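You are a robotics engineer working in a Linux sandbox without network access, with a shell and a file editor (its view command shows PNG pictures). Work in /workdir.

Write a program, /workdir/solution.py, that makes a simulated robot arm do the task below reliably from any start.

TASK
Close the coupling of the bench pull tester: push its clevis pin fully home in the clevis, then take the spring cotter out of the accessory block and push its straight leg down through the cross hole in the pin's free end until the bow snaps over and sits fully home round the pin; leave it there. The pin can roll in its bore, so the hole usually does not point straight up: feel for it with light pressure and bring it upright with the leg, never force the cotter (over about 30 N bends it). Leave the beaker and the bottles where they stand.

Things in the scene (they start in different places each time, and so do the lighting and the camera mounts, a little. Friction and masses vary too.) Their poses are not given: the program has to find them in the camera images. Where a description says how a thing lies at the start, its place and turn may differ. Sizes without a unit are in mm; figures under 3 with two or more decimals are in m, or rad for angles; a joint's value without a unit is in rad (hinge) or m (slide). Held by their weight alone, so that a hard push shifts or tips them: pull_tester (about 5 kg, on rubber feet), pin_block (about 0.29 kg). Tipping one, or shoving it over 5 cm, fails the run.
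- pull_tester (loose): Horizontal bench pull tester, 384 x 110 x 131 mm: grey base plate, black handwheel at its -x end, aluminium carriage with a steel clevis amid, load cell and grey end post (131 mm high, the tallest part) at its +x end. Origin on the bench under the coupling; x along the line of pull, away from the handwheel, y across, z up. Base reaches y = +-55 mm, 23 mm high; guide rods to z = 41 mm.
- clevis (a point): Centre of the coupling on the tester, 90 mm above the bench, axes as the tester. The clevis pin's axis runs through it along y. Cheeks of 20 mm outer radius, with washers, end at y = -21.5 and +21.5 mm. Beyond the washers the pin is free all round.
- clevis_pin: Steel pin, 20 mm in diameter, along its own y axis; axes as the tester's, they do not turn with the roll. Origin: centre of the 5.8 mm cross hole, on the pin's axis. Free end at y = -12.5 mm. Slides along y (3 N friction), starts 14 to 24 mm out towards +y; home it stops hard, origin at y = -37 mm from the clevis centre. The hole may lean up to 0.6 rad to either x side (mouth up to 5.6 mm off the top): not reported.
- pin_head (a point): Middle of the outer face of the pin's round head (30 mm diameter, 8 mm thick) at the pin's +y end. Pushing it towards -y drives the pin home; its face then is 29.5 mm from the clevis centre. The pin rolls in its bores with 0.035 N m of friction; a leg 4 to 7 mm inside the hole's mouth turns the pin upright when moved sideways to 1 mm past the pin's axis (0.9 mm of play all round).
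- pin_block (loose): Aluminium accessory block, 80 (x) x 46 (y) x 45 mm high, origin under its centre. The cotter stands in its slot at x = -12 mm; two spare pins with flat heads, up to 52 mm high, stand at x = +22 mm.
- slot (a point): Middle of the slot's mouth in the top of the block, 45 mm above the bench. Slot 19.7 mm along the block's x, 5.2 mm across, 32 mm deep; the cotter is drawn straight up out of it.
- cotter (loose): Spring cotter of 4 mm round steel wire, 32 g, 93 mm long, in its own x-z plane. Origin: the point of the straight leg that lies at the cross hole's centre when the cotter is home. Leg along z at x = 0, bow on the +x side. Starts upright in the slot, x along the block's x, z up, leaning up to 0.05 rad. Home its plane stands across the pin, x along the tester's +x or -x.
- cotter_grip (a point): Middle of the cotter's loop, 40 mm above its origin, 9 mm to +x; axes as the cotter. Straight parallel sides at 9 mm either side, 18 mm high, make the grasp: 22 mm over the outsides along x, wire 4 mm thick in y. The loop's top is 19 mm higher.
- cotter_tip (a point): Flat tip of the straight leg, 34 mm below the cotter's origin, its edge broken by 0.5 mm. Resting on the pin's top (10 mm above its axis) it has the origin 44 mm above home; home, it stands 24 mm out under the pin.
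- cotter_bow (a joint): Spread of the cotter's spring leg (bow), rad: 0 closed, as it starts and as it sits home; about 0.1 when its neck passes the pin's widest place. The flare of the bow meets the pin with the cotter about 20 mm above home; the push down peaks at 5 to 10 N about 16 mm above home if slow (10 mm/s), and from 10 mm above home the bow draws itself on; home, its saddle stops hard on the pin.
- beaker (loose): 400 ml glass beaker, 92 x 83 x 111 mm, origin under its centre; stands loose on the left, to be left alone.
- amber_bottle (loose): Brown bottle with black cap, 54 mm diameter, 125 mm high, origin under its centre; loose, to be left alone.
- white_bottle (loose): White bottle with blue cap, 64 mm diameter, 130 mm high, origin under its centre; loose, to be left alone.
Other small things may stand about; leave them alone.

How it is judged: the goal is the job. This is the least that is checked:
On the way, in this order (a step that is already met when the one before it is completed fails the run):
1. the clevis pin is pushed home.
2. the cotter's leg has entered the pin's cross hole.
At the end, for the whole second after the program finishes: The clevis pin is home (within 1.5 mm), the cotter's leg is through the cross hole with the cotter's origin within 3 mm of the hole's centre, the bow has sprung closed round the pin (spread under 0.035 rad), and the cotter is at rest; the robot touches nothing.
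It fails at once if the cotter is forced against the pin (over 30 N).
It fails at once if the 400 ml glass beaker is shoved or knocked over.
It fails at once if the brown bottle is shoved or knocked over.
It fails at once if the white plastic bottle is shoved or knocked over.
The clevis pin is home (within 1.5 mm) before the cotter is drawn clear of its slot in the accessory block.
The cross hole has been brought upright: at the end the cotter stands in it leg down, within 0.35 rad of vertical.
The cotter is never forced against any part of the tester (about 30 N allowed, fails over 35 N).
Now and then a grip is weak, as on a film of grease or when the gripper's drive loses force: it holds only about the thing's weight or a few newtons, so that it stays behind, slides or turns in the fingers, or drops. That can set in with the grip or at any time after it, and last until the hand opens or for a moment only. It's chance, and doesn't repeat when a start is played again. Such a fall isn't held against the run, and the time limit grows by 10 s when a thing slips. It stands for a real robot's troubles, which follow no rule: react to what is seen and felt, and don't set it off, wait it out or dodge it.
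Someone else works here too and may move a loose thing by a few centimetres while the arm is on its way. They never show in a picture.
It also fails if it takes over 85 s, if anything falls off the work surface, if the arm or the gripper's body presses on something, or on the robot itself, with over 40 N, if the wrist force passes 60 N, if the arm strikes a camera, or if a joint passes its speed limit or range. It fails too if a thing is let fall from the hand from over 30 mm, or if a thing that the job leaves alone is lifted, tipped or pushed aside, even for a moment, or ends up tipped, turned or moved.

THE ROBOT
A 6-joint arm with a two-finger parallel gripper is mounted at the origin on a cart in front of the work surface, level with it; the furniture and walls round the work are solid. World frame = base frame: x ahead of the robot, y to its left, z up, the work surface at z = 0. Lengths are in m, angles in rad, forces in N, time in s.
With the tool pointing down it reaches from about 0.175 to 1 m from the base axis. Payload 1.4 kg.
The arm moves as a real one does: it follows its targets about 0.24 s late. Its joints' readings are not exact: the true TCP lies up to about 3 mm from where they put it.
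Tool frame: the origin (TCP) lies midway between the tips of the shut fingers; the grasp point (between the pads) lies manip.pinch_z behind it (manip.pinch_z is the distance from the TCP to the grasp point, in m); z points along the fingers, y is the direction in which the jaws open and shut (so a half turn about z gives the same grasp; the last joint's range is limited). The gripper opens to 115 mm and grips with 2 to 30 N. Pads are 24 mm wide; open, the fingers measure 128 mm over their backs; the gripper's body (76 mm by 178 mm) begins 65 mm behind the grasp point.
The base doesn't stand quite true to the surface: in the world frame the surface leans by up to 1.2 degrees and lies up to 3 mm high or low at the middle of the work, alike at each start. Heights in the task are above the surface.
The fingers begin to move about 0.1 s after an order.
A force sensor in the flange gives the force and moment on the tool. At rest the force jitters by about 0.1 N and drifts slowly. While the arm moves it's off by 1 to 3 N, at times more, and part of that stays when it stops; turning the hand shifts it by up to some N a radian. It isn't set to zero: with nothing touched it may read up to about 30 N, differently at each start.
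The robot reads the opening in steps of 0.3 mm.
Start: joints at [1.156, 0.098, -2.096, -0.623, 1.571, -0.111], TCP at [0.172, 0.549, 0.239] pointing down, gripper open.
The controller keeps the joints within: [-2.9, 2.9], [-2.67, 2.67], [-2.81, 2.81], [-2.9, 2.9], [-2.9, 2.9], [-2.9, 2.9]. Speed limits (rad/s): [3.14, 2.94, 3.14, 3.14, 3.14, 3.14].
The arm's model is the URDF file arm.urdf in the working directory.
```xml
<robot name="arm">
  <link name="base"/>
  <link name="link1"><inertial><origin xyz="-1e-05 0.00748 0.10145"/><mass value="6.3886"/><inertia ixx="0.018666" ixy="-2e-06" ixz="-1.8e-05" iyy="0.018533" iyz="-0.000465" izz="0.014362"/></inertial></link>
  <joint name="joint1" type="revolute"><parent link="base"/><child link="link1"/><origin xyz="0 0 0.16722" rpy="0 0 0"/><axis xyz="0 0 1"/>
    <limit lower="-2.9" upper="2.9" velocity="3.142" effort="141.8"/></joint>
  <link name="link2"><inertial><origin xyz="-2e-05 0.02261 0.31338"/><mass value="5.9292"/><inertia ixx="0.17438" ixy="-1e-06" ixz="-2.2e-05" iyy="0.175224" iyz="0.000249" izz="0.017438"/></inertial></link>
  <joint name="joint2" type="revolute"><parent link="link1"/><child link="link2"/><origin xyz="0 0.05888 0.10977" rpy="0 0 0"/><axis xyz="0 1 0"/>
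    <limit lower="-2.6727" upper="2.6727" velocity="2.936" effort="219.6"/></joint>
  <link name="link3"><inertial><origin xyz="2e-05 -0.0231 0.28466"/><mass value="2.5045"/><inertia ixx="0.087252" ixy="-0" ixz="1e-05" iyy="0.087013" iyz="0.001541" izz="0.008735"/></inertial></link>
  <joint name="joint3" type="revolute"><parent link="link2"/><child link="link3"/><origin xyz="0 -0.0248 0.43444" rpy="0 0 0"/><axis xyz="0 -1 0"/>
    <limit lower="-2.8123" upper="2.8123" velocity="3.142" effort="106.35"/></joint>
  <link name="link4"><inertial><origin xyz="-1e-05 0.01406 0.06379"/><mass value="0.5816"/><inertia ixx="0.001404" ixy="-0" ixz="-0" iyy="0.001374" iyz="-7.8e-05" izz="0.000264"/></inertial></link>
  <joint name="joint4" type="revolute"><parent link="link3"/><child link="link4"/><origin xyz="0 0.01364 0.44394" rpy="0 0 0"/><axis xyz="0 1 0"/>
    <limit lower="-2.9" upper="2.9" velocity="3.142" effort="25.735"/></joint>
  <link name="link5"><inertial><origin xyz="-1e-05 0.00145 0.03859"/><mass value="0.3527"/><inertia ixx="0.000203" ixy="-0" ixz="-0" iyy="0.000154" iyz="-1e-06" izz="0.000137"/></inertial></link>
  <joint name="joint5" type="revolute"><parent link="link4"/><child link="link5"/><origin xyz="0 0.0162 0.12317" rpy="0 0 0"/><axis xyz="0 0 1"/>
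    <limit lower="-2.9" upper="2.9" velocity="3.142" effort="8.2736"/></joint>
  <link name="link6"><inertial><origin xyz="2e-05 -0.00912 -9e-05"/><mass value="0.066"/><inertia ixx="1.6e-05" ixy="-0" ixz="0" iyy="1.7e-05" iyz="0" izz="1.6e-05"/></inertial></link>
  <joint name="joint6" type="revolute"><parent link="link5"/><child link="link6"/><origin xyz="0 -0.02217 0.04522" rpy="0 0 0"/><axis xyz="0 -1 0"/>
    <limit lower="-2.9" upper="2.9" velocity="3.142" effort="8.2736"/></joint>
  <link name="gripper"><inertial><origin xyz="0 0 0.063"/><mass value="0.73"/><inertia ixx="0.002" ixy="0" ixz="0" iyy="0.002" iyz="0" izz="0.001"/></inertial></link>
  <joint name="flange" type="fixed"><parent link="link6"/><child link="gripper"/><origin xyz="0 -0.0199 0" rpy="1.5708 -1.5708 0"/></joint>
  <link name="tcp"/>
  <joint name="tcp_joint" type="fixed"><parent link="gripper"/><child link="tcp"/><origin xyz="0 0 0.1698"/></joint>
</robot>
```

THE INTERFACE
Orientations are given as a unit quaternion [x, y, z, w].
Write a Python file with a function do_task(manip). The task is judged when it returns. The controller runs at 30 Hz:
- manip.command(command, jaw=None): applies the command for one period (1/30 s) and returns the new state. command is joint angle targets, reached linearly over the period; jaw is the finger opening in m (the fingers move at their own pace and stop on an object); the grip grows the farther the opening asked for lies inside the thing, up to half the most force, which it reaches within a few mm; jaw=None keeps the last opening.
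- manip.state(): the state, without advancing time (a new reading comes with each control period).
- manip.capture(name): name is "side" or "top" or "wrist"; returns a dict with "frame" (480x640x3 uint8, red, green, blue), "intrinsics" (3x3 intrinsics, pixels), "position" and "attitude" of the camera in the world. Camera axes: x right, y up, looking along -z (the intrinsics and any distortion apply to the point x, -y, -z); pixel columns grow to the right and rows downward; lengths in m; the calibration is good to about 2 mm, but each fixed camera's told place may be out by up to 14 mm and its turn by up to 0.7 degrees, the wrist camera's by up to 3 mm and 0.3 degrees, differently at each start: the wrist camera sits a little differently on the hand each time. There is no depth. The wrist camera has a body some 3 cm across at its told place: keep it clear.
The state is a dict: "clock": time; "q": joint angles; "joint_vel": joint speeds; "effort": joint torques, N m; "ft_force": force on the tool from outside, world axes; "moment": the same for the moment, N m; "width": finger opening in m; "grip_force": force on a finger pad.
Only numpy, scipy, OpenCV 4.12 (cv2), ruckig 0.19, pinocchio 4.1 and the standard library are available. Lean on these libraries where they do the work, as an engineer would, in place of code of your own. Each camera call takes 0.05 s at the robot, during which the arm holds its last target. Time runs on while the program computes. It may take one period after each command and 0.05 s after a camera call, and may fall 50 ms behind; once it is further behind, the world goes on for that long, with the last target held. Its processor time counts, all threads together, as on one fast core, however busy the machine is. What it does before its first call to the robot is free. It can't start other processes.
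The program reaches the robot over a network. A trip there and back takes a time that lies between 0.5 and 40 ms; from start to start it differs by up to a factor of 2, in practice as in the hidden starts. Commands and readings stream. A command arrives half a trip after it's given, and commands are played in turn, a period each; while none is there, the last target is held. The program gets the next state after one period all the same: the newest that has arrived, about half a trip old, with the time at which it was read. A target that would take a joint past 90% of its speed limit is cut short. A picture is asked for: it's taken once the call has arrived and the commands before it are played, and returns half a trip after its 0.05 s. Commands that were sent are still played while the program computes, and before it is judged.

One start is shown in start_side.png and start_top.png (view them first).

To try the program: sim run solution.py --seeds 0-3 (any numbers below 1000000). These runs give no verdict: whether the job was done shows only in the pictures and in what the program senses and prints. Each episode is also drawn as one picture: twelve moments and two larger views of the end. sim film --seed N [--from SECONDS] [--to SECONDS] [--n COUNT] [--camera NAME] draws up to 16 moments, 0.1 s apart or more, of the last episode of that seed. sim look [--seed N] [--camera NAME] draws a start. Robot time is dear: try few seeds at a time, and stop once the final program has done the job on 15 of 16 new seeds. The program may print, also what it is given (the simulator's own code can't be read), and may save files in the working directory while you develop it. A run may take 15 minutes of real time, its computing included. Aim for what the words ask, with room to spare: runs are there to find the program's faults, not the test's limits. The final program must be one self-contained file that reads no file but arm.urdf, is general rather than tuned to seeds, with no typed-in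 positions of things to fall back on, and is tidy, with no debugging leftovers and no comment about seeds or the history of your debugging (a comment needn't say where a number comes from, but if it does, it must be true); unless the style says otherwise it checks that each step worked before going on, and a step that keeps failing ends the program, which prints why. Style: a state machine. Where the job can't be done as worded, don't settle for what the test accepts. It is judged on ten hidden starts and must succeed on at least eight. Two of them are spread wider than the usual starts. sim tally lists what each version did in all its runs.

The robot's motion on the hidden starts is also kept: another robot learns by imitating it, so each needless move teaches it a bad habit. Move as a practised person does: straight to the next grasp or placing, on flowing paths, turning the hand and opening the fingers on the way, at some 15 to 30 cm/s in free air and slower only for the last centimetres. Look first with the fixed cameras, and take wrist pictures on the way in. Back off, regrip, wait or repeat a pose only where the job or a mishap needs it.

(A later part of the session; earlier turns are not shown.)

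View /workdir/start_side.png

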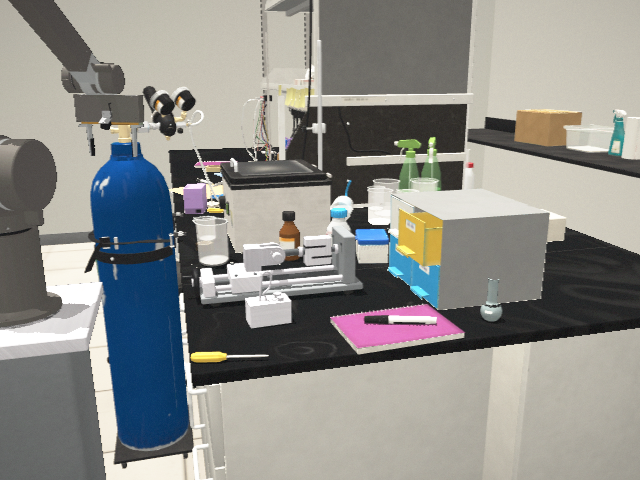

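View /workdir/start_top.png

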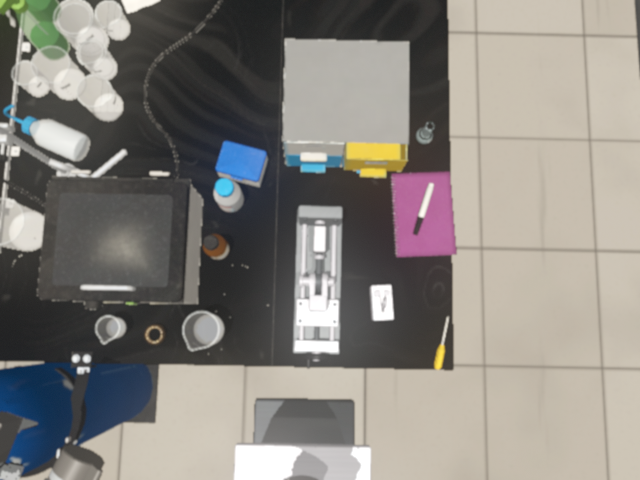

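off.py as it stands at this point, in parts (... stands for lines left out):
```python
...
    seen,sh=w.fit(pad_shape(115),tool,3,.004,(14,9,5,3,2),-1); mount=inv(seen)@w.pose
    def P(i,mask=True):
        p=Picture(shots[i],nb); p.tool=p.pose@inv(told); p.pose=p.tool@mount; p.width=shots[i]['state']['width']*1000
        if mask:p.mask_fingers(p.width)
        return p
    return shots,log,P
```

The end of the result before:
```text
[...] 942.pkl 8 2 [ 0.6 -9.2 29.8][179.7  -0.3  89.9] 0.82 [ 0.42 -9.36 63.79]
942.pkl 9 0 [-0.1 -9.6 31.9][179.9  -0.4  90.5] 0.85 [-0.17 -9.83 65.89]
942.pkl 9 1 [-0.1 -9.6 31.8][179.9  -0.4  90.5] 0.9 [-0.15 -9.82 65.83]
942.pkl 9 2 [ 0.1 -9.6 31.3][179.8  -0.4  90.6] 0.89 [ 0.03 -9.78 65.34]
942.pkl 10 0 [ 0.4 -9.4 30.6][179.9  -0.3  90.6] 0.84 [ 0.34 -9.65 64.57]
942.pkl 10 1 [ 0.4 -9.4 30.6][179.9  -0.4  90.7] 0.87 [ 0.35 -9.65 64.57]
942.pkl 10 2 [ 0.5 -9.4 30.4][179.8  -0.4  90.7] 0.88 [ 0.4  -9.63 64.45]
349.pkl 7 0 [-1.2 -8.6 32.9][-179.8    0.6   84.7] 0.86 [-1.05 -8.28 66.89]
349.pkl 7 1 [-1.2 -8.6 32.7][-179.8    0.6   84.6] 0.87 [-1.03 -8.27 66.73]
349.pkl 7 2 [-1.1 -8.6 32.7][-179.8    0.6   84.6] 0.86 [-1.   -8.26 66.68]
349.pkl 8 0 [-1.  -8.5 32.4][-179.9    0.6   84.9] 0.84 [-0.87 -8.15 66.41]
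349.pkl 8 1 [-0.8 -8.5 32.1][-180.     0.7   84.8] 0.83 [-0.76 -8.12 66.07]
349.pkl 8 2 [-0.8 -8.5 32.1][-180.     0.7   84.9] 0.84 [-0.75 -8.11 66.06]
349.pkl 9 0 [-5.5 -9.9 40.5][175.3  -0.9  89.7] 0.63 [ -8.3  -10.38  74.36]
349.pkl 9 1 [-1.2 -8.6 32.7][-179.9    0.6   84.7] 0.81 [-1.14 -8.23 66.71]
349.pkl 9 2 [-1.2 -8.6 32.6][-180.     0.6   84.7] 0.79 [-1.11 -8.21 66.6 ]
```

```bash
cd /workdir; python - <<'E'
s=open('solution.py').read()
s=s.replace("import time\n","import copy\nimport time\n",1)
s=s.replace('''JAW_OPEN, JAW_GRIP = 60.0, 10.0
''','''FLARE_HEIGHT = 20.0                      # above home, where the bow first meets the pin
JAW_OPEN, JAW_LOOSE, JAW_GRIP = 60.0, 28.0, 10.0
''').replace("SEAT_FORCE = 17.0                        # the most the cotter is pushed with",
"SEAT_FORCE = 19.0                        # the most the cotter is pushed with\nFIRM_GRIP = 7.0                          # on a pad; a sound grip gives 15")
s=s.replace("(-47.6, -1))\n    return shape\n","""(-49.6, -3))
    return shape


def finger_shape(width):
    \"\"\"The fingers as something that hides a thing between them.\"\"\"
    shape = Shape(50)
    for side in (-1, 1):
        shape.box((-10.85, 10.85), sorted((side * (width / 2 - 0.9), side * (width / 2 + 3))), (-49.6, -3))
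        shape.box((-13, 13), sorted((side * (width / 2 + 3), side * (width / 2 + 9))), (-70, 0))
    return shape
""")
s=s.replace("""        self.tool = None
""","""        self.tool = self.width = None    # for wrist pictures: the tool's pose and the finger opening
""")
s=s.replace("    def mask_fingers(self, width):\n","    def mask_fingers(self):\n").replace("(np.array(part) + width / 2 * Y)","(np.array(part) + self.width / 2 * Y)")
s=s.replace("((0.8, 1), (7.5, 1), (0.8, -70), (24, -70))","((0.8, -1), (7.5, -1), (0.8, -72), (24, -72))").replace("(-60, -72))","(-62, -74))")
s=s.replace('''    def edges(self, shape, pose, polarity):''','''    def behind(self, *solids):
        """The picture for finding a thing between the fingers and behind the (shape, pose) given."""
        picture = copy.copy(self)
        picture.free, picture.solids = np.ones_like(self.free), [(finger_shape(self.width), self.tool), *solids]
        return picture

    def edges(self, shape, pose, polarity):''')
s=s.replace('''            if solid is not shape:
                seen = ~solid.hides(apply(inv(place) @ pose, point), apply(inv(place), self.pose[:3, 3]))
                point, tangent, normal = point[seen], tangent[seen], normal[seen]
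''','''            seen = ~solid.hides(apply(inv(place) @ pose, point), apply(inv(place), self.pose[:3, 3]))
            point, tangent, normal = point[seen], tangent[seen], normal[seen]
''')
s=s.replace('''        return self.wait(linger, stop)
''','''        return self.wait(linger, stop)

    def trace(self, pose_at, seconds):
        """Follow a curved path, pose_at(0) to pose_at(1), from rest to rest."""
        for t in np.linspace(0, 1, max(2, round(seconds / PERIOD))):
            self.halt(pose_at(t * t * (3 - 2 * t)))
            self.step()
''')
i=s.index("class Job:")
s=s[:i]+'''class Job:
    """The state machine. Each state is a method that returns the next state."""

    TRIES = 5

    def __init__(self, manip):
        self.manip, self.arm = manip, Arm(manip)
        self.pinch = 1000 * manip.pinch_z
        self.told_mount = self.mount = None      # the wrist camera in the tool
        self.tester = self.block = None          # poses in the world
        self.held = None                         # the cotter in the tool
        self.slipped = False                     # the cotter has moved in the present grip
        self.evidence = np.zeros((len(ROLLS), len(SLIDES)))
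        self.zero = self.arm.force()
        self.trouble = None

    def run(self):
        state, visits = self.survey, Counter()
        while state:
            visits[state] += 1
            if visits[state] > self.TRIES:
                raise Failure(f"{state.__name__} keeps failing: {self.trouble}")
            print(f"{self.arm.state['clock']:5.1f} s  {state.__name__}")
            state = state()

    def mishap(self, trouble, state):
        print(f"         {trouble}")
        self.trouble = trouble
        return state

    # ---- seeing

    def capture(self, name):
        shot = self.manip.capture(name)
        self.arm.stamp = time.process_time()
        return Picture(shot, self.arm.breathe)

    def look(self):
        """A wrist picture, with the camera's pose corrected and the fingers masked."""
        picture = self.capture("wrist")
        picture.tool, picture.width = picture.pose @ inv(self.told_mount), 1000 * self.manip.state()["width"]
        picture.pose = picture.tool @ self.mount
        picture.mask_fingers()
        return picture

    @staticmethod
    def locate(picture, shape, guess, enough, polarity):
        """Fit a thing that stands on the bench, searching wider if it is not where it was."""
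        def refine(pose):
            return picture.fit(shape, pose, 4, 0.015, polarity=polarity, pivot=(0, 0, 60))

        best = refine(guess)
        DBG('first', best[1])
        for span, swing in ((45, 0.05), (75, 0.4)):
            if best[1] >= enough:
                break
            poses = [turned(guess, angle * Z) for angle in spread(swing, 0.05)]
            found = picture.search(shape, poses, grid(spread(span, 2.5), spread(span, 2.5), 0), 2.0, polarity)
            best = max(best, refine(found), key=lambda result: result[1])
        DBG('locate', best[0], best[1])
        return best[0] if best[1] >= 0.85 * enough else None

    def see_tester(self, picture):
        pose = self.locate(picture, TESTER, self.tester, 0.6, 0)
        if pose is not None:
            self.tester = pose
        return pose is not None

    def see_block(self, picture):
        pose = self.locate(picture, BLOCK, self.block, 0.8, 1)
        if pose is not None:
            self.block = pose
        return pose is not None

    def see_pin_out(self, picture):
        """How far the pin stands out from home."""
        moves = grid(0, np.arange(-2, PIN_TRAVEL + 2, 0.25), 0)
        found = picture.behind((TESTER, self.tester)).search(PIN, [self.tester], moves, 1.0)
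        DBG('pin out', (inv(self.tester) @ found)[1, 3])
        return (inv(self.tester) @ found)[1, 3]

    def see_hole(self, picture):
        scores = picture.hole_scores(self.tester)
        i, j = np.unravel_index(scores.argmax(), scores.shape)
        DBG('hole', ROLLS[i], SLIDES[j], scores.max())
        self.evidence = 0.7 * self.evidence + np.maximum(scores, 0) ** 2

    def see_cotter_in_slot(self, picture):
        """The pose the cotter will take when the fingers straighten it in the slot, or None."""
        results = []
        for block in (self.block, turned(self.block, np.pi * Z)):
            view = picture.behind((BLOCK, block))
            poses = [turned(block @ frame(IN_SLOT), lean * Y, TIP) for lean in np.arange(-0.04, 0.17, 0.02)]
            found = view.search(COTTER, poses, grid(spread(1.5, 0.75), spread(1.5, 0.75), 0), 1.0)
            results.append((view.fit(COTTER, found, (1, 1, 0.3), 0.02, (3, 2, 2))[1], block))
        DBG('slot', [r[0] for r in results])
        share, block = max(results, key=lambda result: result[0])
        return block @ frame(IN_SLOT) if share > 0.42 else None

    def see_cotter_in_hand(self, picture, *solids):
        """Measure how the cotter sits between the fingers. False if it is not there."""
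        view, expected = picture.behind(*solids), picture.tool @ self.held

        def refine(pose):
            pose, _ = view.fit(COTTER, pose, (1, 3, 4), (0.04, 0.02, 0.05), (4, 3, 2), pivot=GRIP)
            return view.fit(COTTER, pose, (1, 2, 1.5), (0.03, 0.02, 0.05), (3, 2, 2), pivot=GRIP)

        pose, share = refine(expected)
        for swing, across, along in ((0.12, 4, 20), (0.7, 10, 30)):
            if share >= 0.7:
                break
            poses = [turned(expected, angle * X, GRIP) for angle in spread(swing, 0.04)]
            found = view.search(COTTER, poses, grid(0, spread(across, 1), spread(along, 1)), 1.3)
            pose, share = max((pose, share), refine(found), key=lambda result: result[1])
        DBG('held', inv(picture.tool) @ pose, share, apply(inv(picture.tool) @ pose, TIP))
        if share < 0.55 or not self.holding():
            return False
        moved = apply(inv(expected) @ pose, TIP) - TIP
        self.slipped |= bool(abs(moved[2]) > 3 or abs(moved[1]) > 5)
        self.held = inv(picture.tool) @ pose
        return True

    def see_cotter_on_pin(self, picture, guess):
        """The pose of the cotter with its leg in the cross hole, or None."""
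        view = picture.behind((TESTER, self.tester), (PIN, self.tester))

        def refine(pose):
            return view.fit(COTTER, pose, (0.5, 0.4, 3), (0.03, 0.05, 0.1), (4, 3, 2, 2))

        lean, height = self.stance(guess)
        spin = 0.0 if guess[:3, 0] @ self.tester[:3, 0] > 0 else np.pi
        pose, share = refine(self.on_pin(lean, spin) @ frame(height * Z))
        for leans, spins in ((lean + spread(0.15, 0.05), spread(0.3, 0.3)), (spread(0.7, 0.07), spread(1.2, 0.3))):
            if share >= 0.7:
                break
            poses = [self.on_pin(a, spin + b) @ frame(10 * Z) for a in leans for b in spins]
            found = view.search(COTTER, poses, grid(spread(1, 1), 0, np.arange(-11, 26)), 1.3)
            pose, share = max((pose, share), refine(found), key=lambda result: result[1])
        DBG('on pin', inv(self.tester @ frame(HOLE)) @ pose, share)
        return pose if share >= 0.55 else None

    # ---- feeling and reckoning

    def holding(self):
        return 16 < self.arm.width < 27

    def weak(self):
        return self.arm.state["grip_force"] < FIRM_GRIP

    def load(self):
        """The force on the tool since the last zeroing, in the tester's axes."""
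        return self.tester[:3, :3].T @ (self.arm.force() - self.zero)

    def tip(self):
        """The held cotter's tip from the hole's centre, in the tester's axes."""
        return apply(inv(self.tester) @ self.arm.pose @ self.held, TIP) - HOLE

    def mouth(self):
        """The best estimate of the hole's mouth, from the hole's centre."""
        i, j = np.unravel_index(self.evidence.argmax(), self.evidence.shape)
        if self.evidence[i, j] < 0.05:
            return PIN_RADIUS * Z
        return np.array([PIN_RADIUS * np.sin(ROLLS[i]), SLIDES[j], PIN_RADIUS * np.cos(ROLLS[i])])

    def stance(self, cotter):
        """The lean about the pin's axis and the height above home of a cotter in the hole."""
        local = inv(self.tester @ frame(HOLE)) @ cotter
        return np.arctan2(local[0, 2], local[2, 2]), local[:3, 3] @ local[:3, 2]

    # ---- poses

    @staticmethod
    def over(thing, point):
        """The tool at a point of a thing, jaws along its x, the camera on its +y side."""
        return thing @ frame(point, turn(np.pi / 2 * Z) @ DOWN)

    def on_pin(self, lean, spin):
        return self.tester @ frame(HOLE, turn(lean * Y) @ turn(spin * Z))

    def grasp_pose(self, cotter, above=0.0):
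        pose = self.over(cotter, GRIP + (above - self.pinch) * Z)
        return pose if pose[:3, 0] @ self.tester[:3, 1] > 0 else turned(pose, np.pi * Z)

    def tip_at(self, x, y, z, lean=0.0):
        """The tool's pose that stands the held cotter across the pin with its tip at x, y, z."""
        cotter = self.on_pin(lean, 0.0 if self.held[1, 0] > 0 else np.pi) @ frame(-TIP)
        return frame(self.tester[:3, :3] @ (x, y, z)) @ cotter @ inv(self.held)

    def along_hole(self, height, lean=0.0):
        """The tool's pose that holds the cotter in the hole at a height above home."""
        depth = height + TIP[2]
        return self.tip_at(depth * np.sin(lean), self.mouth()[1], depth * np.cos(lean), lean)

    # ---- small actions

    def back_up(self, distance):
        self.arm.halt(self.arm.pose)
        self.arm.move(self.arm.commanded @ frame(-distance * Z), 150, within=10)

    def come_down(self, pose, speed, within):
        """Lower the empty fingers to a pose; back up and return False if they meet something."""
        self.zero = self.arm.force(4)
        self.arm.move_until(pose, speed, lambda: self.load()[2] > 8 or self.arm.remaining < within)
        if self.load()[2] > 8:
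            self.back_up(50)
            return False
        return True

    def open_fingers(self, width):
        self.arm.jaw = width
        self.arm.wait(0.8, lambda: self.arm.width > 26)

    def close_fingers(self, cotter):
        """Grip the cotter, which stands at the pose given. True if the grip is sound."""
        arm = self.arm
        arm.jaw = JAW_GRIP
        arm.wait(0.9, lambda: not self.weak() or arm.width < 15)
        arm.wait(0.07)
        DBG('grip', arm.width, arm.state["grip_force"])
        self.held, self.slipped = inv(arm.pose) @ cotter, False
        self.held[1, 3] -= apply(self.held, GRIP)[1]     # the jaws centre the loop
        return self.holding() and not self.weak()

    # ---- states: the pin

    def survey(self):
        """Find the tester and the block from above, and the wrist camera's place from the pads."""
        arm, top = self.arm, self.capture("top")
        if self.mount is None:
            wrist, tool = self.capture("wrist"), arm.pose
            self.told_mount = inv(tool) @ wrist.pose
            seen, share = wrist.fit(pad_shape(arm.width), tool, 3, 0.004, (14, 9, 5, 3, 2), polarity=-1)
            DBG('pads', inv(tool) @ seen, share)
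            if share < 0.6:
                return self.mishap("the finger pads do not show in the wrist picture", self.survey)
            self.mount = inv(seen) @ wrist.pose
        self.tester, score = top.find_from_above(TESTER_PLAN, spread(1.0, 0.05))
        if score < 0.55:
            return self.mishap("the tester does not show in the top picture", self.survey)
        arm.go(self.over(self.tester, (0, 60, 220)), 300)
        self.block, score = top.find_from_above(BLOCK_PLAN, spread(1.5, 0.1))
        if score < 0.6:
            return self.mishap("the block does not show in the top picture", self.survey)
        return self.reach_pin

    def reach_pin(self):
        """Bring the shut fingers down beside the pin's head."""
        arm, beside = self.arm, HEAD_HOME + PIN_TRAVEL + FINGER_HALF_WIDTH + 5
        arm.jaw = 0.0
        if arm.commanded[2, 3] > 200:
            arm.move(self.over(self.tester, (0, 60, 220)), 300, within=70)
        arm.move(self.over(self.tester, (0, beside, 150)), 220, within=45)
        if not self.see_tester(self.look()):
            return self.mishap("the tester does not show in the wrist picture", self.reach_pin)
        for _ in range(self.TRIES):
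            arm.move(self.over(self.tester, (0, beside, 116)), 150, within=15)
            before = self.tester
            if self.see_tester(self.look()) and norm(self.tester[:3, 3] - before[:3, 3]) < 8:
                break
        if not self.come_down(self.over(self.tester, (0, beside, 84)), 120, within=3):
            return self.mishap("the fingers came down on something", self.reach_pin)
        return self.push_pin

    def push_pin(self):
        """Slide the pin in with the side of the fingers until it stops hard."""
        arm, home = self.arm, HEAD_HOME + FINGER_HALF_WIDTH
        self.zero = arm.force(4)
        stopped = arm.move_until(self.over(self.tester, (0, home + 0.5, 84)), 35, lambda: self.load()[1] > 12)
        if not stopped:
            limit = np.clip(self.load()[1] + 4, PIN_FORCE, 12)
            stopped = arm.move_until(self.over(self.tester, (0, home - 6, 84)), 7,
                                     lambda: self.load()[1] > limit, linger=0.3)
        reached = apply(inv(self.tester), arm.pose[:3, 3])[1]
        DBG('push', stopped, reached, self.load())
        arm.halt(arm.pose)
        arm.move(self.over(self.tester, (0, reached + 9, 94)), 100, within=7)
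        arm.move(self.over(self.tester, (0, reached + 5, 150)), 200, within=25)
        if not stopped or abs(reached - home) > 3:
            return self.mishap("the pin did not stop where it is home", self.reach_pin)
        return self.check_pin

    def check_pin(self):
        """On the way across the tester, see that the pin is home and how its hole leans."""
        arm = self.arm
        arm.jaw = JAW_OPEN
        arm.move(self.over(self.tester, (0, -70, 155)), 180, within=35)
        picture = self.look()
        arm.go(self.grasp_pose(self.block @ frame(IN_SLOT), 75), 220)
        if self.see_tester(picture):
            if self.see_pin_out(picture) > 1.5:
                return self.mishap("the pin is not home", self.reach_pin)
            self.see_hole(picture)
        return self.reach_cotter

    # ---- states: taking the cotter

    def reach_cotter(self):
        """Come down round the cotter's loop with the fingers open, and grip it."""
        arm = self.arm
        arm.jaw = JAW_OPEN
        arm.move(self.grasp_pose(self.block @ frame(IN_SLOT), 75), 220, within=12)
        if not self.see_block(self.look()):
            return self.mishap("the block does not show in the wrist picture", self.reach_cotter)
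        for _ in range(self.TRIES):
            arm.move(self.grasp_pose(self.block @ frame(IN_SLOT), 38), 150, within=8)
            before, picture = self.block, self.look()
            if self.see_block(picture) and norm(self.block[:3, 3] - before[:3, 3]) < 5:
                break
        cotter = self.see_cotter_in_slot(picture)
        if cotter is None:
            return self.mishap("the cotter is not in its slot", self.reach_cotter)
        self.block = cotter @ frame(-IN_SLOT)
        return self.grip_cotter

    def grip_cotter(self):
        cotter = self.block @ frame(IN_SLOT)
        if not self.come_down(self.grasp_pose(cotter), 100, within=1):
            return self.mishap("the fingers came down on something", self.reach_cotter)
        self.arm.catch_up(4)
        if self.close_fingers(cotter):
            return self.draw_cotter
        if self.holding():
            self.open_fingers(JAW_LOOSE)
            return self.mishap("the grip is weak", self.grip_cotter)
        self.open_fingers(JAW_OPEN)
        self.back_up(60)
        return self.mishap("the fingers missed the cotter", self.reach_cotter)

    def draw_cotter(self):
        """Draw the cotter straight up, seeing that it comes along while its leg is still in the slot."""
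        arm, start = self.arm, self.arm.commanded
        clear = start @ frame(-(SLOT_DEPTH + 40) * Z)
        arm.move_until(clear, 60, lambda: self.weak() or arm.remaining < 46)
        if not self.weak() and self.see_cotter_in_hand(self.look(), (BLOCK, self.block)) and not self.slipped:
            arm.move(clear, 150, within=25)
            return self.carry_cotter
        self.zero = arm.force()
        arm.halt(arm.pose)
        if arm.move_until(start, 30, lambda: self.load()[2] > 3):
            arm.halt(arm.pose)
        self.open_fingers(JAW_OPEN)
        return self.mishap("the cotter slips in the fingers", self.grip_cotter if self.holding_place(start) else self.reach_cotter)

    def holding_place(self, start):
        return True

    def carry_cotter(self):
        """Carry the cotter to just above the hole's mouth, measuring both on the way in."""
        arm = self.arm
        x, y, _ = self.mouth()
        arm.move_until(self.tip_at(x, y - 12, 42), 220, lambda: arm.remaining < 12 or not self.holding())
        for height, within in ((20, 4), (12.5, 1.5)):
            picture, before = self.look(), self.tester
            if not self.see_cotter_in_hand(picture):
                return self.mishap("the cotter fell", self.find_cotter)
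            if not self.see_tester(picture):
                return self.mishap("the tester does not show in the wrist picture", self.carry_cotter)
            if norm(self.tester[:3, 3] - before[:3, 3]) > 8:
                return self.mishap("the tester was moved", self.carry_cotter)
            self.see_hole(picture)
            x, y, _ = self.mouth()
            arm.go(self.tip_at(x, y, height), 100)
            arm.catch_up(within)
        return self.feel_for_hole

    # ---- states: fitting the cotter

    def feel_for_hole(self):
        """Lower the tip lightly; where it meets the pin instead of the hole, try close by."""
        arm, (x0, y0, _) = self.arm, self.mouth()
        places = [(0, 0), (0, 1.2), (0, -1.2), (1.6, 0), (-1.6, 0)]
        if self.evidence.max() < 0.2:
            places = [(dx, 0) for dx in (0, 1.8, 3.6, 5.4, -1.8, -3.6, -5.4)]
        self.zero = arm.force(4)
        for dx, dy in places:
            x, y = x0 + dx, y0 + dy
            surface = np.sqrt(PIN_RADIUS ** 2 - min(max(abs(x) - 1.75, 0), 6) ** 2)
            if dx or dy:
                arm.move(self.tip_at(x, y, 12), 20)
            arm.move_until(self.tip_at(x, y, 3.5), 8,
                           lambda: self.load()[2] > TOUCH_FORCE or self.tip()[2] < 5.8, linger=0.4)
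            DBG('feel', self.tip(), self.load())
            if not self.holding():
                return self.mishap("the cotter fell", self.find_cotter)
            if self.tip()[2] < surface - 2:
                return self.right_pin
            arm.halt(arm.pose)
            arm.move(self.tip_at(x, y, 12), 20)
        return self.start_over("the tip did not find the hole")

    def start_over(self, trouble):
        self.back_up(25)
        self.evidence *= 0.1
        return self.mishap(trouble, self.carry_cotter)

    def right_pin(self):
        """Roll the hole upright by moving the leg sideways to just past the pin's axis."""
        arm, (x, y, _) = self.arm, self.tip()
        side = np.sign(x)
        if abs(x) > 0.9 and not self.slipped:
            arm.move_until(self.tip_at(-2.5 * side, self.mouth()[1], 3.5), 10,
                           lambda: side * self.tip()[0] < -0.1 or self.weak() or norm(self.load()) > 12, linger=0.4)
            DBG('right', self.tip(), self.load())
        if self.slipped or self.weak():
            return self.mishap("the grip is too weak to roll the pin", self.follow_hole)
        blocked = arm.move_until(self.along_hole(FLARE_HEIGHT - 2), 20,
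                                 lambda: self.load()[2] > 8 or arm.remaining < 2) and self.load()[2] > 8
        DBG('right2', self.tip(), self.load())
        if blocked and self.tip()[2] > -5:
            return self.start_over("the leg did not go down the hole")
        return self.seat_cotter

    def follow_hole(self):
        """With a poor grip, lean the leg as the hole leans and let it run in without force."""
        arm, (x, y, z) = self.arm, self.tip()
        lean = np.sign(x) * np.arcsin(min(abs(x) + 0.5, abs(self.mouth()[0]), 5.0) / PIN_RADIUS)
        inside = np.array([6 * np.sin(lean), y, 6 * np.cos(lean)])
        arm.trace(lambda s: self.tip_at(*((1 - s) * np.array([x, y, z]) + s * inside), s * lean), 0.1 + 2 * abs(lean))
        self.zero = arm.force()
        arm.move_until(self.along_hole(FLARE_HEIGHT + 1, lean), 25, lambda: norm(self.load()) > 8, linger=0.2)
        arm.halt(arm.pose)
        if self.see_cotter_on_pin(self.look(), arm.pose @ self.held) is None and self.holding():
            return self.start_over("the leg did not go down the hole")
        return self.regrip_on_pin

    def regrip_on_pin(self):
        """Loosen the fingers round the cotter, which stands in the hole, and take it afresh."""
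        arm = self.arm
        self.open_fingers(max(arm.jaw, JAW_LOOSE))
        arm.wait(0.15)
        cotter = self.see_cotter_on_pin(self.look(), arm.pose @ self.held)
        if cotter is None:
            return self.mishap("the cotter is not on the pin", self.find_cotter)
        if self.is_home(cotter):
            return self.let_go
        arm.go(self.grasp_pose(cotter), 60)
        arm.catch_up(1.5)
        if not self.close_fingers(cotter):
            return self.mishap("the grip is weak", self.regrip_on_pin)
        lean, height = self.stance(cotter)
        self.zero = arm.force()
        arm.move(self.along_hole(height, lean), 20)
        arm.trace(lambda s: self.along_hole(height, (1 - s) * lean), 2 * abs(lean))
        self.zero = arm.force()
        return self.seat_cotter

    def is_home(self, cotter):
        lean, height = self.stance(cotter)
        return height < 3 and abs(lean) < 0.25

    def seat_cotter(self):
        """Push the bow over the pin until the saddle stops on it."""
        arm = self.arm

        def stopped():
            force, near_home = self.load(), self.tip()[2] - TIP[2] < 3
            return force[2] > (4 if near_home else SEAT_FORCE) or norm(force) > SEAT_FORCE + 3 or self.weak()

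        arm.move_until(self.along_hole(-6), 12, lambda: stopped() or arm.remaining < 4)
        arm.move_until(self.along_hole(-6), 7, stopped, linger=0.2)
        DBG('seat', self.tip(), self.load())
        arm.halt(arm.pose)
        picture = self.look()
        cotter = self.see_cotter_on_pin(picture, picture.tool @ self.held)
        if cotter is None:
            if self.see_cotter_in_hand(picture):
                return self.start_over("the leg is not in the hole")
            return self.mishap("the cotter fell", self.find_cotter)
        self.held = inv(picture.tool) @ cotter
        return self.let_go if self.is_home(cotter) else self.mishap("the cotter is not home", self.regrip_on_pin)

    def let_go(self):
        """Open, withdraw upwards and see that the cotter stays home."""
        arm = self.arm
        cotter = arm.pose @ self.held
        self.open_fingers(45.0)
        arm.move(arm.commanded @ frame(-50 * Z), 150)
        picture = self.look()
        self.see_tester(picture)
        seen = self.see_cotter_on_pin(picture, cotter)
        if seen is not None and self.is_home(seen):
            return None
        self.held = inv(arm.commanded) @ cotter
        return self.mishap("the cotter did not stay home", self.regrip_on_pin)

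    def find_cotter(self):
        raise Failure("the cotter fell")


def do_task(manip):
    try:
        Job(manip).run()
        print("The coupling is closed.")
    except Failure as failure:
        print(f"Stopped: {failure}.")
'''
open('solution.py','w').write(s)
o=open('off.py').read().replace("p.mask_fingers(p.width)","p.mask_fingers()");open('off.py','w').write(o)
E
sh go.sh 4-9
```

```text
seed 4: ran (19.58 s)
  peaks (forces smoothed over 0.04 s; joint_speed as a share of its limit): {'wrist_N': 13.17, 'joint_speed': 0.23}
  printed:
      0.0 s  survey
          0.15 pads [ 0.  -0.5  2.5][ 0.1 -0.  -0.2] 0.94
      0.3 s  reach_pin
          2.93 first 0.19
          3.03 locate [548.6 -57.2   3.1][ -0.2  -1.  -12.4] 0.82
          3.45 first 0.81
          3.45 locate [548.7 -56.9   3. ][ -0.1  -1.  -12.4] 0.81
      3.9 s  push_pin
          5.28 push 1.0 42.02 [ 1.3   7.24 -0.72]
      5.8 s  check_pin
          6.57 first 0.65
          6.57 locate [548.9 -57.    2.6][ -0.3  -1.1 -12.4] 0.65
          6.57 pin out 0.5
          6.57 hole -0.12 -0.2 1.0
      6.5 s  reach_cotter
          7.28 first 0.05
          7.32 locate [ 496.6 -214.9    3.8][-0.5 -0.7 -0.6] 1.0
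          7.80 first 0.93
          7.80 locate [ 496.8 -215.1    4.1][-0.6 -0.9 -0.6] 0.93
          7.83 slot [0.91 0.3 ]
      7.8 s  grip_cotter
          9.23 grip 21.24 15.0
      9.2 s  draw_cotter
          9.88 held [ 0.2 -9.6 30.2][-179.9   -0.6   90.6] 0.88 [ 0.28 -9.94 64.19]
     10.1 s  carry_cotter
          11.03 held [ 0.3 -9.6 30.1][180.   -0.6  91. ] 0.85 [ 0.35 -9.92 64.06]
          11.07 first 0.77
          11.07 locate [549.3 -57.4   2.1][ -0.3  -1.  -12.4] 0.77
          11.07 hole -0.12 -0.2 1.0
          11.88 held [-0.1 -9.7 30.9][-179.9   -0.6   90.3] 0.84 [  0.01 -10.06  64.9 ]
          11.88 first 0.77
          11.88 locate [549.  -57.3   2.5][ -0.4  -1.1 -12.4] 0.77
          11.88 hole -0.1 0.0 1.0
     12.4 s  feel_for_hole
          13.58 feel [-0.99  0.01  5.58] [-0.12  0.23 -0.43]
     13.6 s  right_pin
          14.05 right [ 0.12 -0.    3.14] [-0.44  0.14 -0.18]
          15.02 right2 [ 1.41  0.1  -8.89] [-1.68 -0.51  0.43]
     15.0 s  seat_cotter
          17.08 seat [  0.36   0.   -35.31] [-1.27  0.12  4.  ]
          17.17 on pin [ 0.8  0.1 -1.4][ 0.3 -0.6 -0.2] 0.81
     17.1 s  let_go
          18.15 first 0.77
          18.15 locate [549.  -57.2   2.4][ -0.3  -1.1 -12.4] 0.77
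          18.25 on pin [ 0.2 -0.   0.4][-0.3  8.6  0. ] 0.84
    The coupling is closed.
    data/run_214662_67.pkl
seed 5: ran (20.32 s)
  peaks (forces smoothed over 0.04 s; joint_speed as a share of its limit): {'wrist_N': 11.92, 'joint_speed': 0.28}
  printed:
      0.0 s  survey
          0.14 pads [1.6 0.2 1.5][-0.   0.   0.1] 0.95
      0.3 s  reach_pin
          2.76 first 0.84
          2.76 locate [499.  -26.8   1.9][-0.4 -1.  -6.6] 0.84
          3.27 first 0.87
          3.27 locate [499.1 -26.4   1.9][-0.1 -1.  -6.6] 0.87
      3.7 s  push_pin
          5.13 push 1.0 41.89 [0.64 7.16 2.  ]
      5.7 s  check_pin
          6.41 first 0.75
          6.41 locate [499.3 -26.8   1.9][-0.4 -1.1 -6.5] 0.75
          6.44 pin out 0.25
          6.44 hole -0.1 0.0 1.0
      6.4 s  reach_cotter
          7.62 first 0.15
          7.65 locate [ 460.  -299.7    3.7][-0.5 -0.4 27.9] 0.94
          8.13 first 0.93
          8.13 locate [ 460.1 -299.8    4.2][-0.9 -0.4 28.2] 0.93
          8.20 slot [0.71 0.32]
      8.2 s  grip_cotter
          9.60 grip 21.24 15.0
      9.6 s  draw_cotter
          10.25 held [ 0.9 -9.3 29.2][179.7  -0.4  91.2] 0.78 [ 0.71 -9.54 63.17]
     10.5 s  carry_cotter
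          11.90 held [ 0.3 -9.4 30.5][-179.9   -0.5   90.6] 0.91 [ 0.36 -9.72 64.53]
          11.90 first 0.74
          11.90 locate [499.7 -27.    1. ][-0.3 -0.8 -6.6] 0.74
          11.90 hole -0.12 -0.2 1.0
          12.71 held [ 0.2 -9.5 30.5][-179.9   -0.5   89.9] 0.88 [ 0.3  -9.79 64.5 ]
          12.74 first 0.84
          12.74 locate [499.5 -26.8   1.7][-0.3 -1.  -6.5] 0.84
          12.74 hole -0.1 -0.2 1.0
     13.2 s  feel_for_hole
          14.38 feel [-1.19 -0.2   5.78] [0.18 0.12 0.25]
     14.4 s  right_pin
          14.88 right [ 0.34 -0.15  3.2 ] [-0.93  0.12  0.78]
          15.84 right2 [ 1.4  -0.07 -9.06] [-1.35  0.06  1.48]
     15.8 s  seat_cotter
          17.84 seat [  0.55  -0.3  -34.6 ] [-1.24  0.12  4.59]
          17.92 on pin [ 0.9 -0.  -1.1][ 0.4 -0.5 -0.5] 0.83
     17.8 s  let_go
          18.89 first 0.85
          18.89 locate [499.4 -26.7   1.6][-0.3 -1.  -6.5] 0.85
          18.99 on pin [0.2 0.1 1.5][ 0.2  8.1 -0.1] 0.79
    The coupling is closed.
    data/run_214664_582.pkl
seed 6: ran (21.75 s)
  peaks (forces smoothed over 0.04 s; joint_speed as a share of its limit): {'wrist_N': 9.79, 'joint_speed': 0.22}
  printed:
      0.0 s  survey
          0.15 pads [-0.6  0.3 -2. ][ 0.1 -0.1 -0.1] 0.94
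      0.3 s  reach_pin
          2.80 first 0.35
          2.87 locate [576.8  19.1   2.8][-0.3 -1.  -4. ] 0.85
          3.32 first 0.82
          3.32 locate [576.9  19.3   2.8][-0.2 -1.  -4. ] 0.82
      3.7 s  push_pin
          5.18 push 1.0 41.81 [0.44 7.42 0.79]
      5.7 s  check_pin
          6.47 first 0.72
          6.47 locate [577.1  19.3   2.7][-0.3 -1.  -4. ] 0.72
          6.47 pin out 0.25
          6.47 hole 0.16 -0.2 1.0
      6.4 s  reach_cotter
          8.01 first 1.0
          8.01 locate [ 408.7 -254.6    3.2][ -0.3  -0.5 -10.2] 1.0
          8.49 first 0.95
          8.49 locate [ 408.8 -255.     3.2][-0.4 -0.7 -9.9] 0.95
          8.53 slot [0.87 0.33]
      8.5 s  grip_cotter
          9.89 grip 21.24 15.0
      9.9 s  draw_cotter
             the cotter slips in the fingers
     10.4 s  grip_cotter
          10.86 grip 21.24 15.0
     10.9 s  draw_cotter
          11.51 held [ 0.4 -9.4 28.8][179.8  -0.4  88.9] 0.8 [ 0.29 -9.62 62.83]
     11.7 s  carry_cotter
          13.35 held [ 0.  -9.4 29.6][179.8  -0.4  88.6] 0.91 [-0.13 -9.61 63.56]
          13.35 first 0.78
          13.35 locate [577.5  18.9   2.4][-0.3 -1.  -4. ] 0.78
          13.35 hole 0.14 0.0 0.99
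          14.17 held [-0.  -9.4 29.7][179.8  -0.4  88.9] 0.91 [-0.13 -9.62 63.75]
          14.17 first 0.8
          14.17 locate [577.2  19.    2.4][-0.4 -1.  -4. ] 0.8
          14.17 hole 0.16 0.0 1.0
     14.7 s  feel_for_hole
          15.83 feel [1.59 0.02 5.77] [ 0.21  0.26 -0.21]
     15.8 s  right_pin
          16.30 right [-0.18  0.15  2.9 ] [ 1.28 -0.1  -0.11]
          17.27 right2 [-1.1   0.06 -9.6 ] [0.96 0.52 0.56]
     17.3 s  seat_cotter
          19.27 seat [  0.5   -0.07 -34.51] [-0.93  0.54  4.68]
          19.34 on pin [ 0.9 -0.2 -0.5][ 0.3 -0.6  1.1] 0.83
     19.3 s  let_go
          20.32 first 0.8
          20.32 locate [577.2  19.1   2.3][-0.4 -1.  -4. ] 0.8
          20.43 on pin [0.3 0.1 1.5][0.6 8.1 0.4] 0.81
    The coupling is closed.
    data/run_214665_738.pkl
seed 7: ran (23.58 s)
  peaks (forces smoothed over 0.04 s; joint_speed as a share of its limit): {'wrist_N': 10.99, 'joint_speed': 0.34}
  printed:
      0.0 s  survey
          0.13 pads [-0.6 -1.4 -0.5][ 0.  -0.  -0.2] 0.96
      0.3 s  reach_pin
          2.73 first 0.82
          2.73 locate [569.6  27.8   2.9][-0.3 -1.1 -8.2] 0.82
          3.23 first 0.85
          3.23 locate [569.5  28.1   2.8][-0.2 -1.1 -8.2] 0.85
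      3.7 s  push_pin
          5.13 push 1.0 41.91 [0.7  7.06 2.01]
      5.7 s  check_pin
          6.41 first 0.65
          6.41 locate [569.8  27.8   2.6][-0.4 -1.2 -8.2] 0.65
          6.44 pin out 0.5
          6.44 hole 0.4 -0.2 0.96
      6.4 s  reach_cotter
          7.78 first 1.0
          7.78 locate [ 435.4 -253.7    3.9][ -0.4  -0.9 -13.4] 1.0
          8.24 first 0.93
          8.24 locate [ 435.4 -254.2    3.4][ -0.4  -1.  -13.6] 0.93
          8.28 slot [0.86 0.3 ]
      8.3 s  grip_cotter
          9.64 grip 21.24 15.0
      9.6 s  draw_cotter
          10.28 held [ 0.3 -9.6 29.6][-180.    -0.8   90.4] 0.83 [  0.34 -10.15  63.62]
     10.5 s  carry_cotter
          12.05 held [ 0.3 -8.9 34.3][180.    0.1  90.3] 0.89 [ 0.25 -8.86 68.33]
          12.08 first 0.78
          12.08 locate [570.1  27.4   1.7][-0.4 -1.  -8.2] 0.78
          12.08 hole 0.4 0.0 1.0
          12.85 held [ 0.2 -9.  34.5][-180.     0.1   90.4] 0.88 [ 0.19 -8.9  68.49]
          12.85 first 0.72
          12.85 locate [569.9  27.6   2.3][-0.4 -1.1 -8.2] 0.72
          12.85 hole 0.42 0.0 0.77
     13.4 s  feel_for_hole
          14.52 feel [4.02 0.03 5.68] [-0.98  0.09  0.08]
     14.5 s  right_pin
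             the grip is too weak to roll the pin
     14.5 s  follow_hole
          16.62 on pin [ 8.8 -0.  19.7][ 0.  23.9  0.1] 0.77
     16.6 s  regrip_on_pin
          17.12 on pin [ 9.7 -0.1 17.6][ 0.1 25.8  0.2] 0.8
          17.93 grip 21.24 15.0
     19.0 s  seat_cotter
          21.12 seat [  0.78   0.08 -34.67] [-1.49 -0.54  4.31]
          21.19 on pin [ 0.7  0.  -0.5][ 0.4 -0.2 -0.1] 0.71
     21.1 s  let_go
          22.17 first 0.77
          22.17 locate [569.9  27.7   2.2][-0.4 -1.1 -8.2] 0.77
          22.27 on pin [0.3 0.1 1.4][1.1 8.8 0.1] 0.78
    The coupling is closed.
    data/run_214668_472.pkl
seed 8: ran (19.6 s)
  peaks (forces smoothed over 0.04 s; joint_speed as a share of its limit): {'wrist_N': 12.43, 'joint_speed': 0.28}; upsets: ['pull_tester was moved 16 mm at 3.2 s']
  printed:
      0.0 s  survey
          0.12 pads [-1.1 -1.6 -0.4][-0.1  0.   0.1] 0.94
      0.3 s  reach_pin
          2.87 first 0.86
          2.87 locate [499.7 -70.2   2.2][-0.5 -1.   7.9] 0.86
          3.37 first 0.18
          3.47 locate [508.6 -56.3   1.9][-0.5 -1.   7.9] 0.78
          3.67 first 0.8
          3.67 locate [508.5 -56.1   2.3][-0.5 -1.   7.9] 0.8
      4.2 s  push_pin
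          5.60 push 1.0 41.92 [-0.13  7.76  2.75]
      6.1 s  check_pin
          6.87 first 0.7
          6.87 locate [508.8 -57.1   2.3][-0.7 -1.1  7.9] 0.7
          6.87 pin out -1.25
          6.87 hole -0.08 0.0 1.0
      6.8 s  reach_cotter
          7.80 first 0.96
          7.80 locate [ 488.5 -267.7    5. ][ 0.6 -0.1 -8.4] 0.96
          8.28 first 0.96
          8.28 locate [ 489.1 -267.8    4.2][-0.4 -0.5 -7.7] 0.96
          8.34 slot [0.86 0.33]
      8.3 s  grip_cotter
          9.74 grip 21.24 15.0
      9.7 s  draw_cotter
          10.38 held [ 0.4 -9.6 29.7][179.9  -0.7  90.2] 0.86 [  0.34 -10.01  63.67]
     10.6 s  carry_cotter
          11.71 held [ 0.2 -9.6 30.4][179.9  -0.7  90.6] 0.89 [  0.15 -10.04  64.41]
          11.71 first 0.67
          11.71 locate [509.2 -55.7   2.4][-0.7 -1.1  8. ] 0.67
          11.71 hole -0.08 -0.2 1.0
          12.54 held [ 0.2 -9.6 30.2][180.   -0.7  90.2] 0.89 [  0.18 -10.03  64.2 ]
          12.54 first 0.82
          12.54 locate [508.7 -56.3   1.7][-0.6 -1.   7.9] 0.82
          12.54 hole -0.1 0.0 1.0
     13.1 s  feel_for_hole
          14.21 feel [-0.8  -0.    5.71] [-0.2   0.73  0.47]
     14.2 s  right_pin
          15.14 right2 [-0.16 -0.24 -9.17] [0.36 0.46 0.76]
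     15.1 s  seat_cotter
          17.14 seat [  0.33  -0.28 -34.5 ] [-0.84  0.94  5.19]
          17.21 on pin [ 1.  -0.  -0.7][ 0.5 -1.   0. ] 0.81
     17.1 s  let_go
          18.18 first 0.81
          18.18 locate [508.7 -56.3   2.1][-0.6 -1.   7.9] 0.81
          18.28 on pin [0.3 0.  1.5][0.6 7.3 0. ] 0.8
    The coupling is closed.
    data/run_214692_281.pkl
seed 9: ran (19.86 s)
  peaks (forces smoothed over 0.04 s; joint_speed as a share of its limit): {'wrist_N': 12.89, 'joint_speed': 0.27}; upsets: ['pull_tester was moved 22 mm at 3.0 s']
  printed:
      0.0 s  survey
          0.14 pads [-0.4  0.7 -0.6][-0.   0.1 -0. ] 0.95
      0.3 s  reach_pin
          2.75 first 0.16
          2.82 locate [500.3 -24.6   1.6][-0.5 -0.9  7.6] 0.83
          3.26 first 0.18
          3.36 locate [480.7 -34.5   1. ][-0.5 -1.   7.6] 0.85
          3.64 first 0.86
          3.64 locate [480.6 -34.6   1.4][-0.6 -1.2  7.7] 0.86
      4.1 s  push_pin
          5.61 push 1.0 41.36 [-0.99  7.6   2.38]
      6.1 s  check_pin
          6.89 first 0.62
          6.89 locate [481.1 -35.2   1.9][-0.4 -1.1  7.6] 0.62
          6.92 pin out 0.75
          6.92 hole 0.46 -0.2 1.0
      6.9 s  reach_cotter
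          7.50 first 0.06
          7.53 locate [ 486.5 -176.7    3.8][  0.2  -0.8 -11.5] 0.97
          8.01 first 0.96
          8.01 locate [ 486.7 -176.6    3.1][ -0.3  -0.8 -11.3] 0.96
          8.04 slot [0.91 0.24]
      8.0 s  grip_cotter
          9.44 grip 21.24 15.0
      9.4 s  draw_cotter
          10.08 held [ 0.1 -9.6 29.3][-180.    -0.7   90.2] 0.88 [ 0.08 -9.97 63.3 ]
     10.3 s  carry_cotter
          11.13 held [ 0.  -9.6 29.4][-179.9   -0.7   90.2] 0.9 [  0.07 -10.01  63.39]
          11.13 first 0.66
          11.13 locate [481.3 -34.2   2. ][-0.4 -1.1  7.7] 0.66
          11.13 hole 0.46 0.0 1.0
          11.95 held [-0.1 -9.6 29.6][-180.    -0.7   90.4] 0.89 [ -0.03 -10.02  63.6 ]
          11.95 first 0.8
          11.95 locate [481.1 -34.8   1.4][-0.5 -1.   7.6] 0.8
          11.95 hole 0.44 0.0 0.75
     12.5 s  feel_for_hole
          13.62 feel [4.26 0.01 5.77] [-0.13 -0.39 -0.5 ]
     13.6 s  right_pin
          14.42 right [-0.23  0.12  3.84] [ 3.76 -0.46 -0.95]
          15.38 right2 [ -1.75  -0.3  -10.  ] [ 0.37 -0.35  0.23]
     15.4 s  seat_cotter
          17.38 seat [  0.43  -0.41 -34.51] [-0.89 -0.57  5.27]
          17.46 on pin [ 0.9 -0.1 -0.9][ 0.3 -0.6 -0.3] 0.79
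     17.4 s  let_go
          18.43 first 0.8
          18.43 locate [481.1 -34.8   1.9][-0.5 -1.   7.6] 0.8
          18.53 on pin [ 0.4 -0.1  0.9][-0.1  8.6  0.2] 0.82
    The coupling is closed.
    data/run_214695_217.pkl
seed 4 drawn, picture: /workdir/pics/film_12_4.png
seed 5 drawn, picture: /workdir/pics/film_12_5.png
seed 6 drawn, picture: /workdir/pics/film_12_6.png
seed 7 drawn, picture: /workdir/pics/film_12_7.png
seed 8 drawn, picture: /workdir/pics/film_12_8.png
seed 9 drawn, picture: /workdir/pics/film_12_9.png
6 run
```

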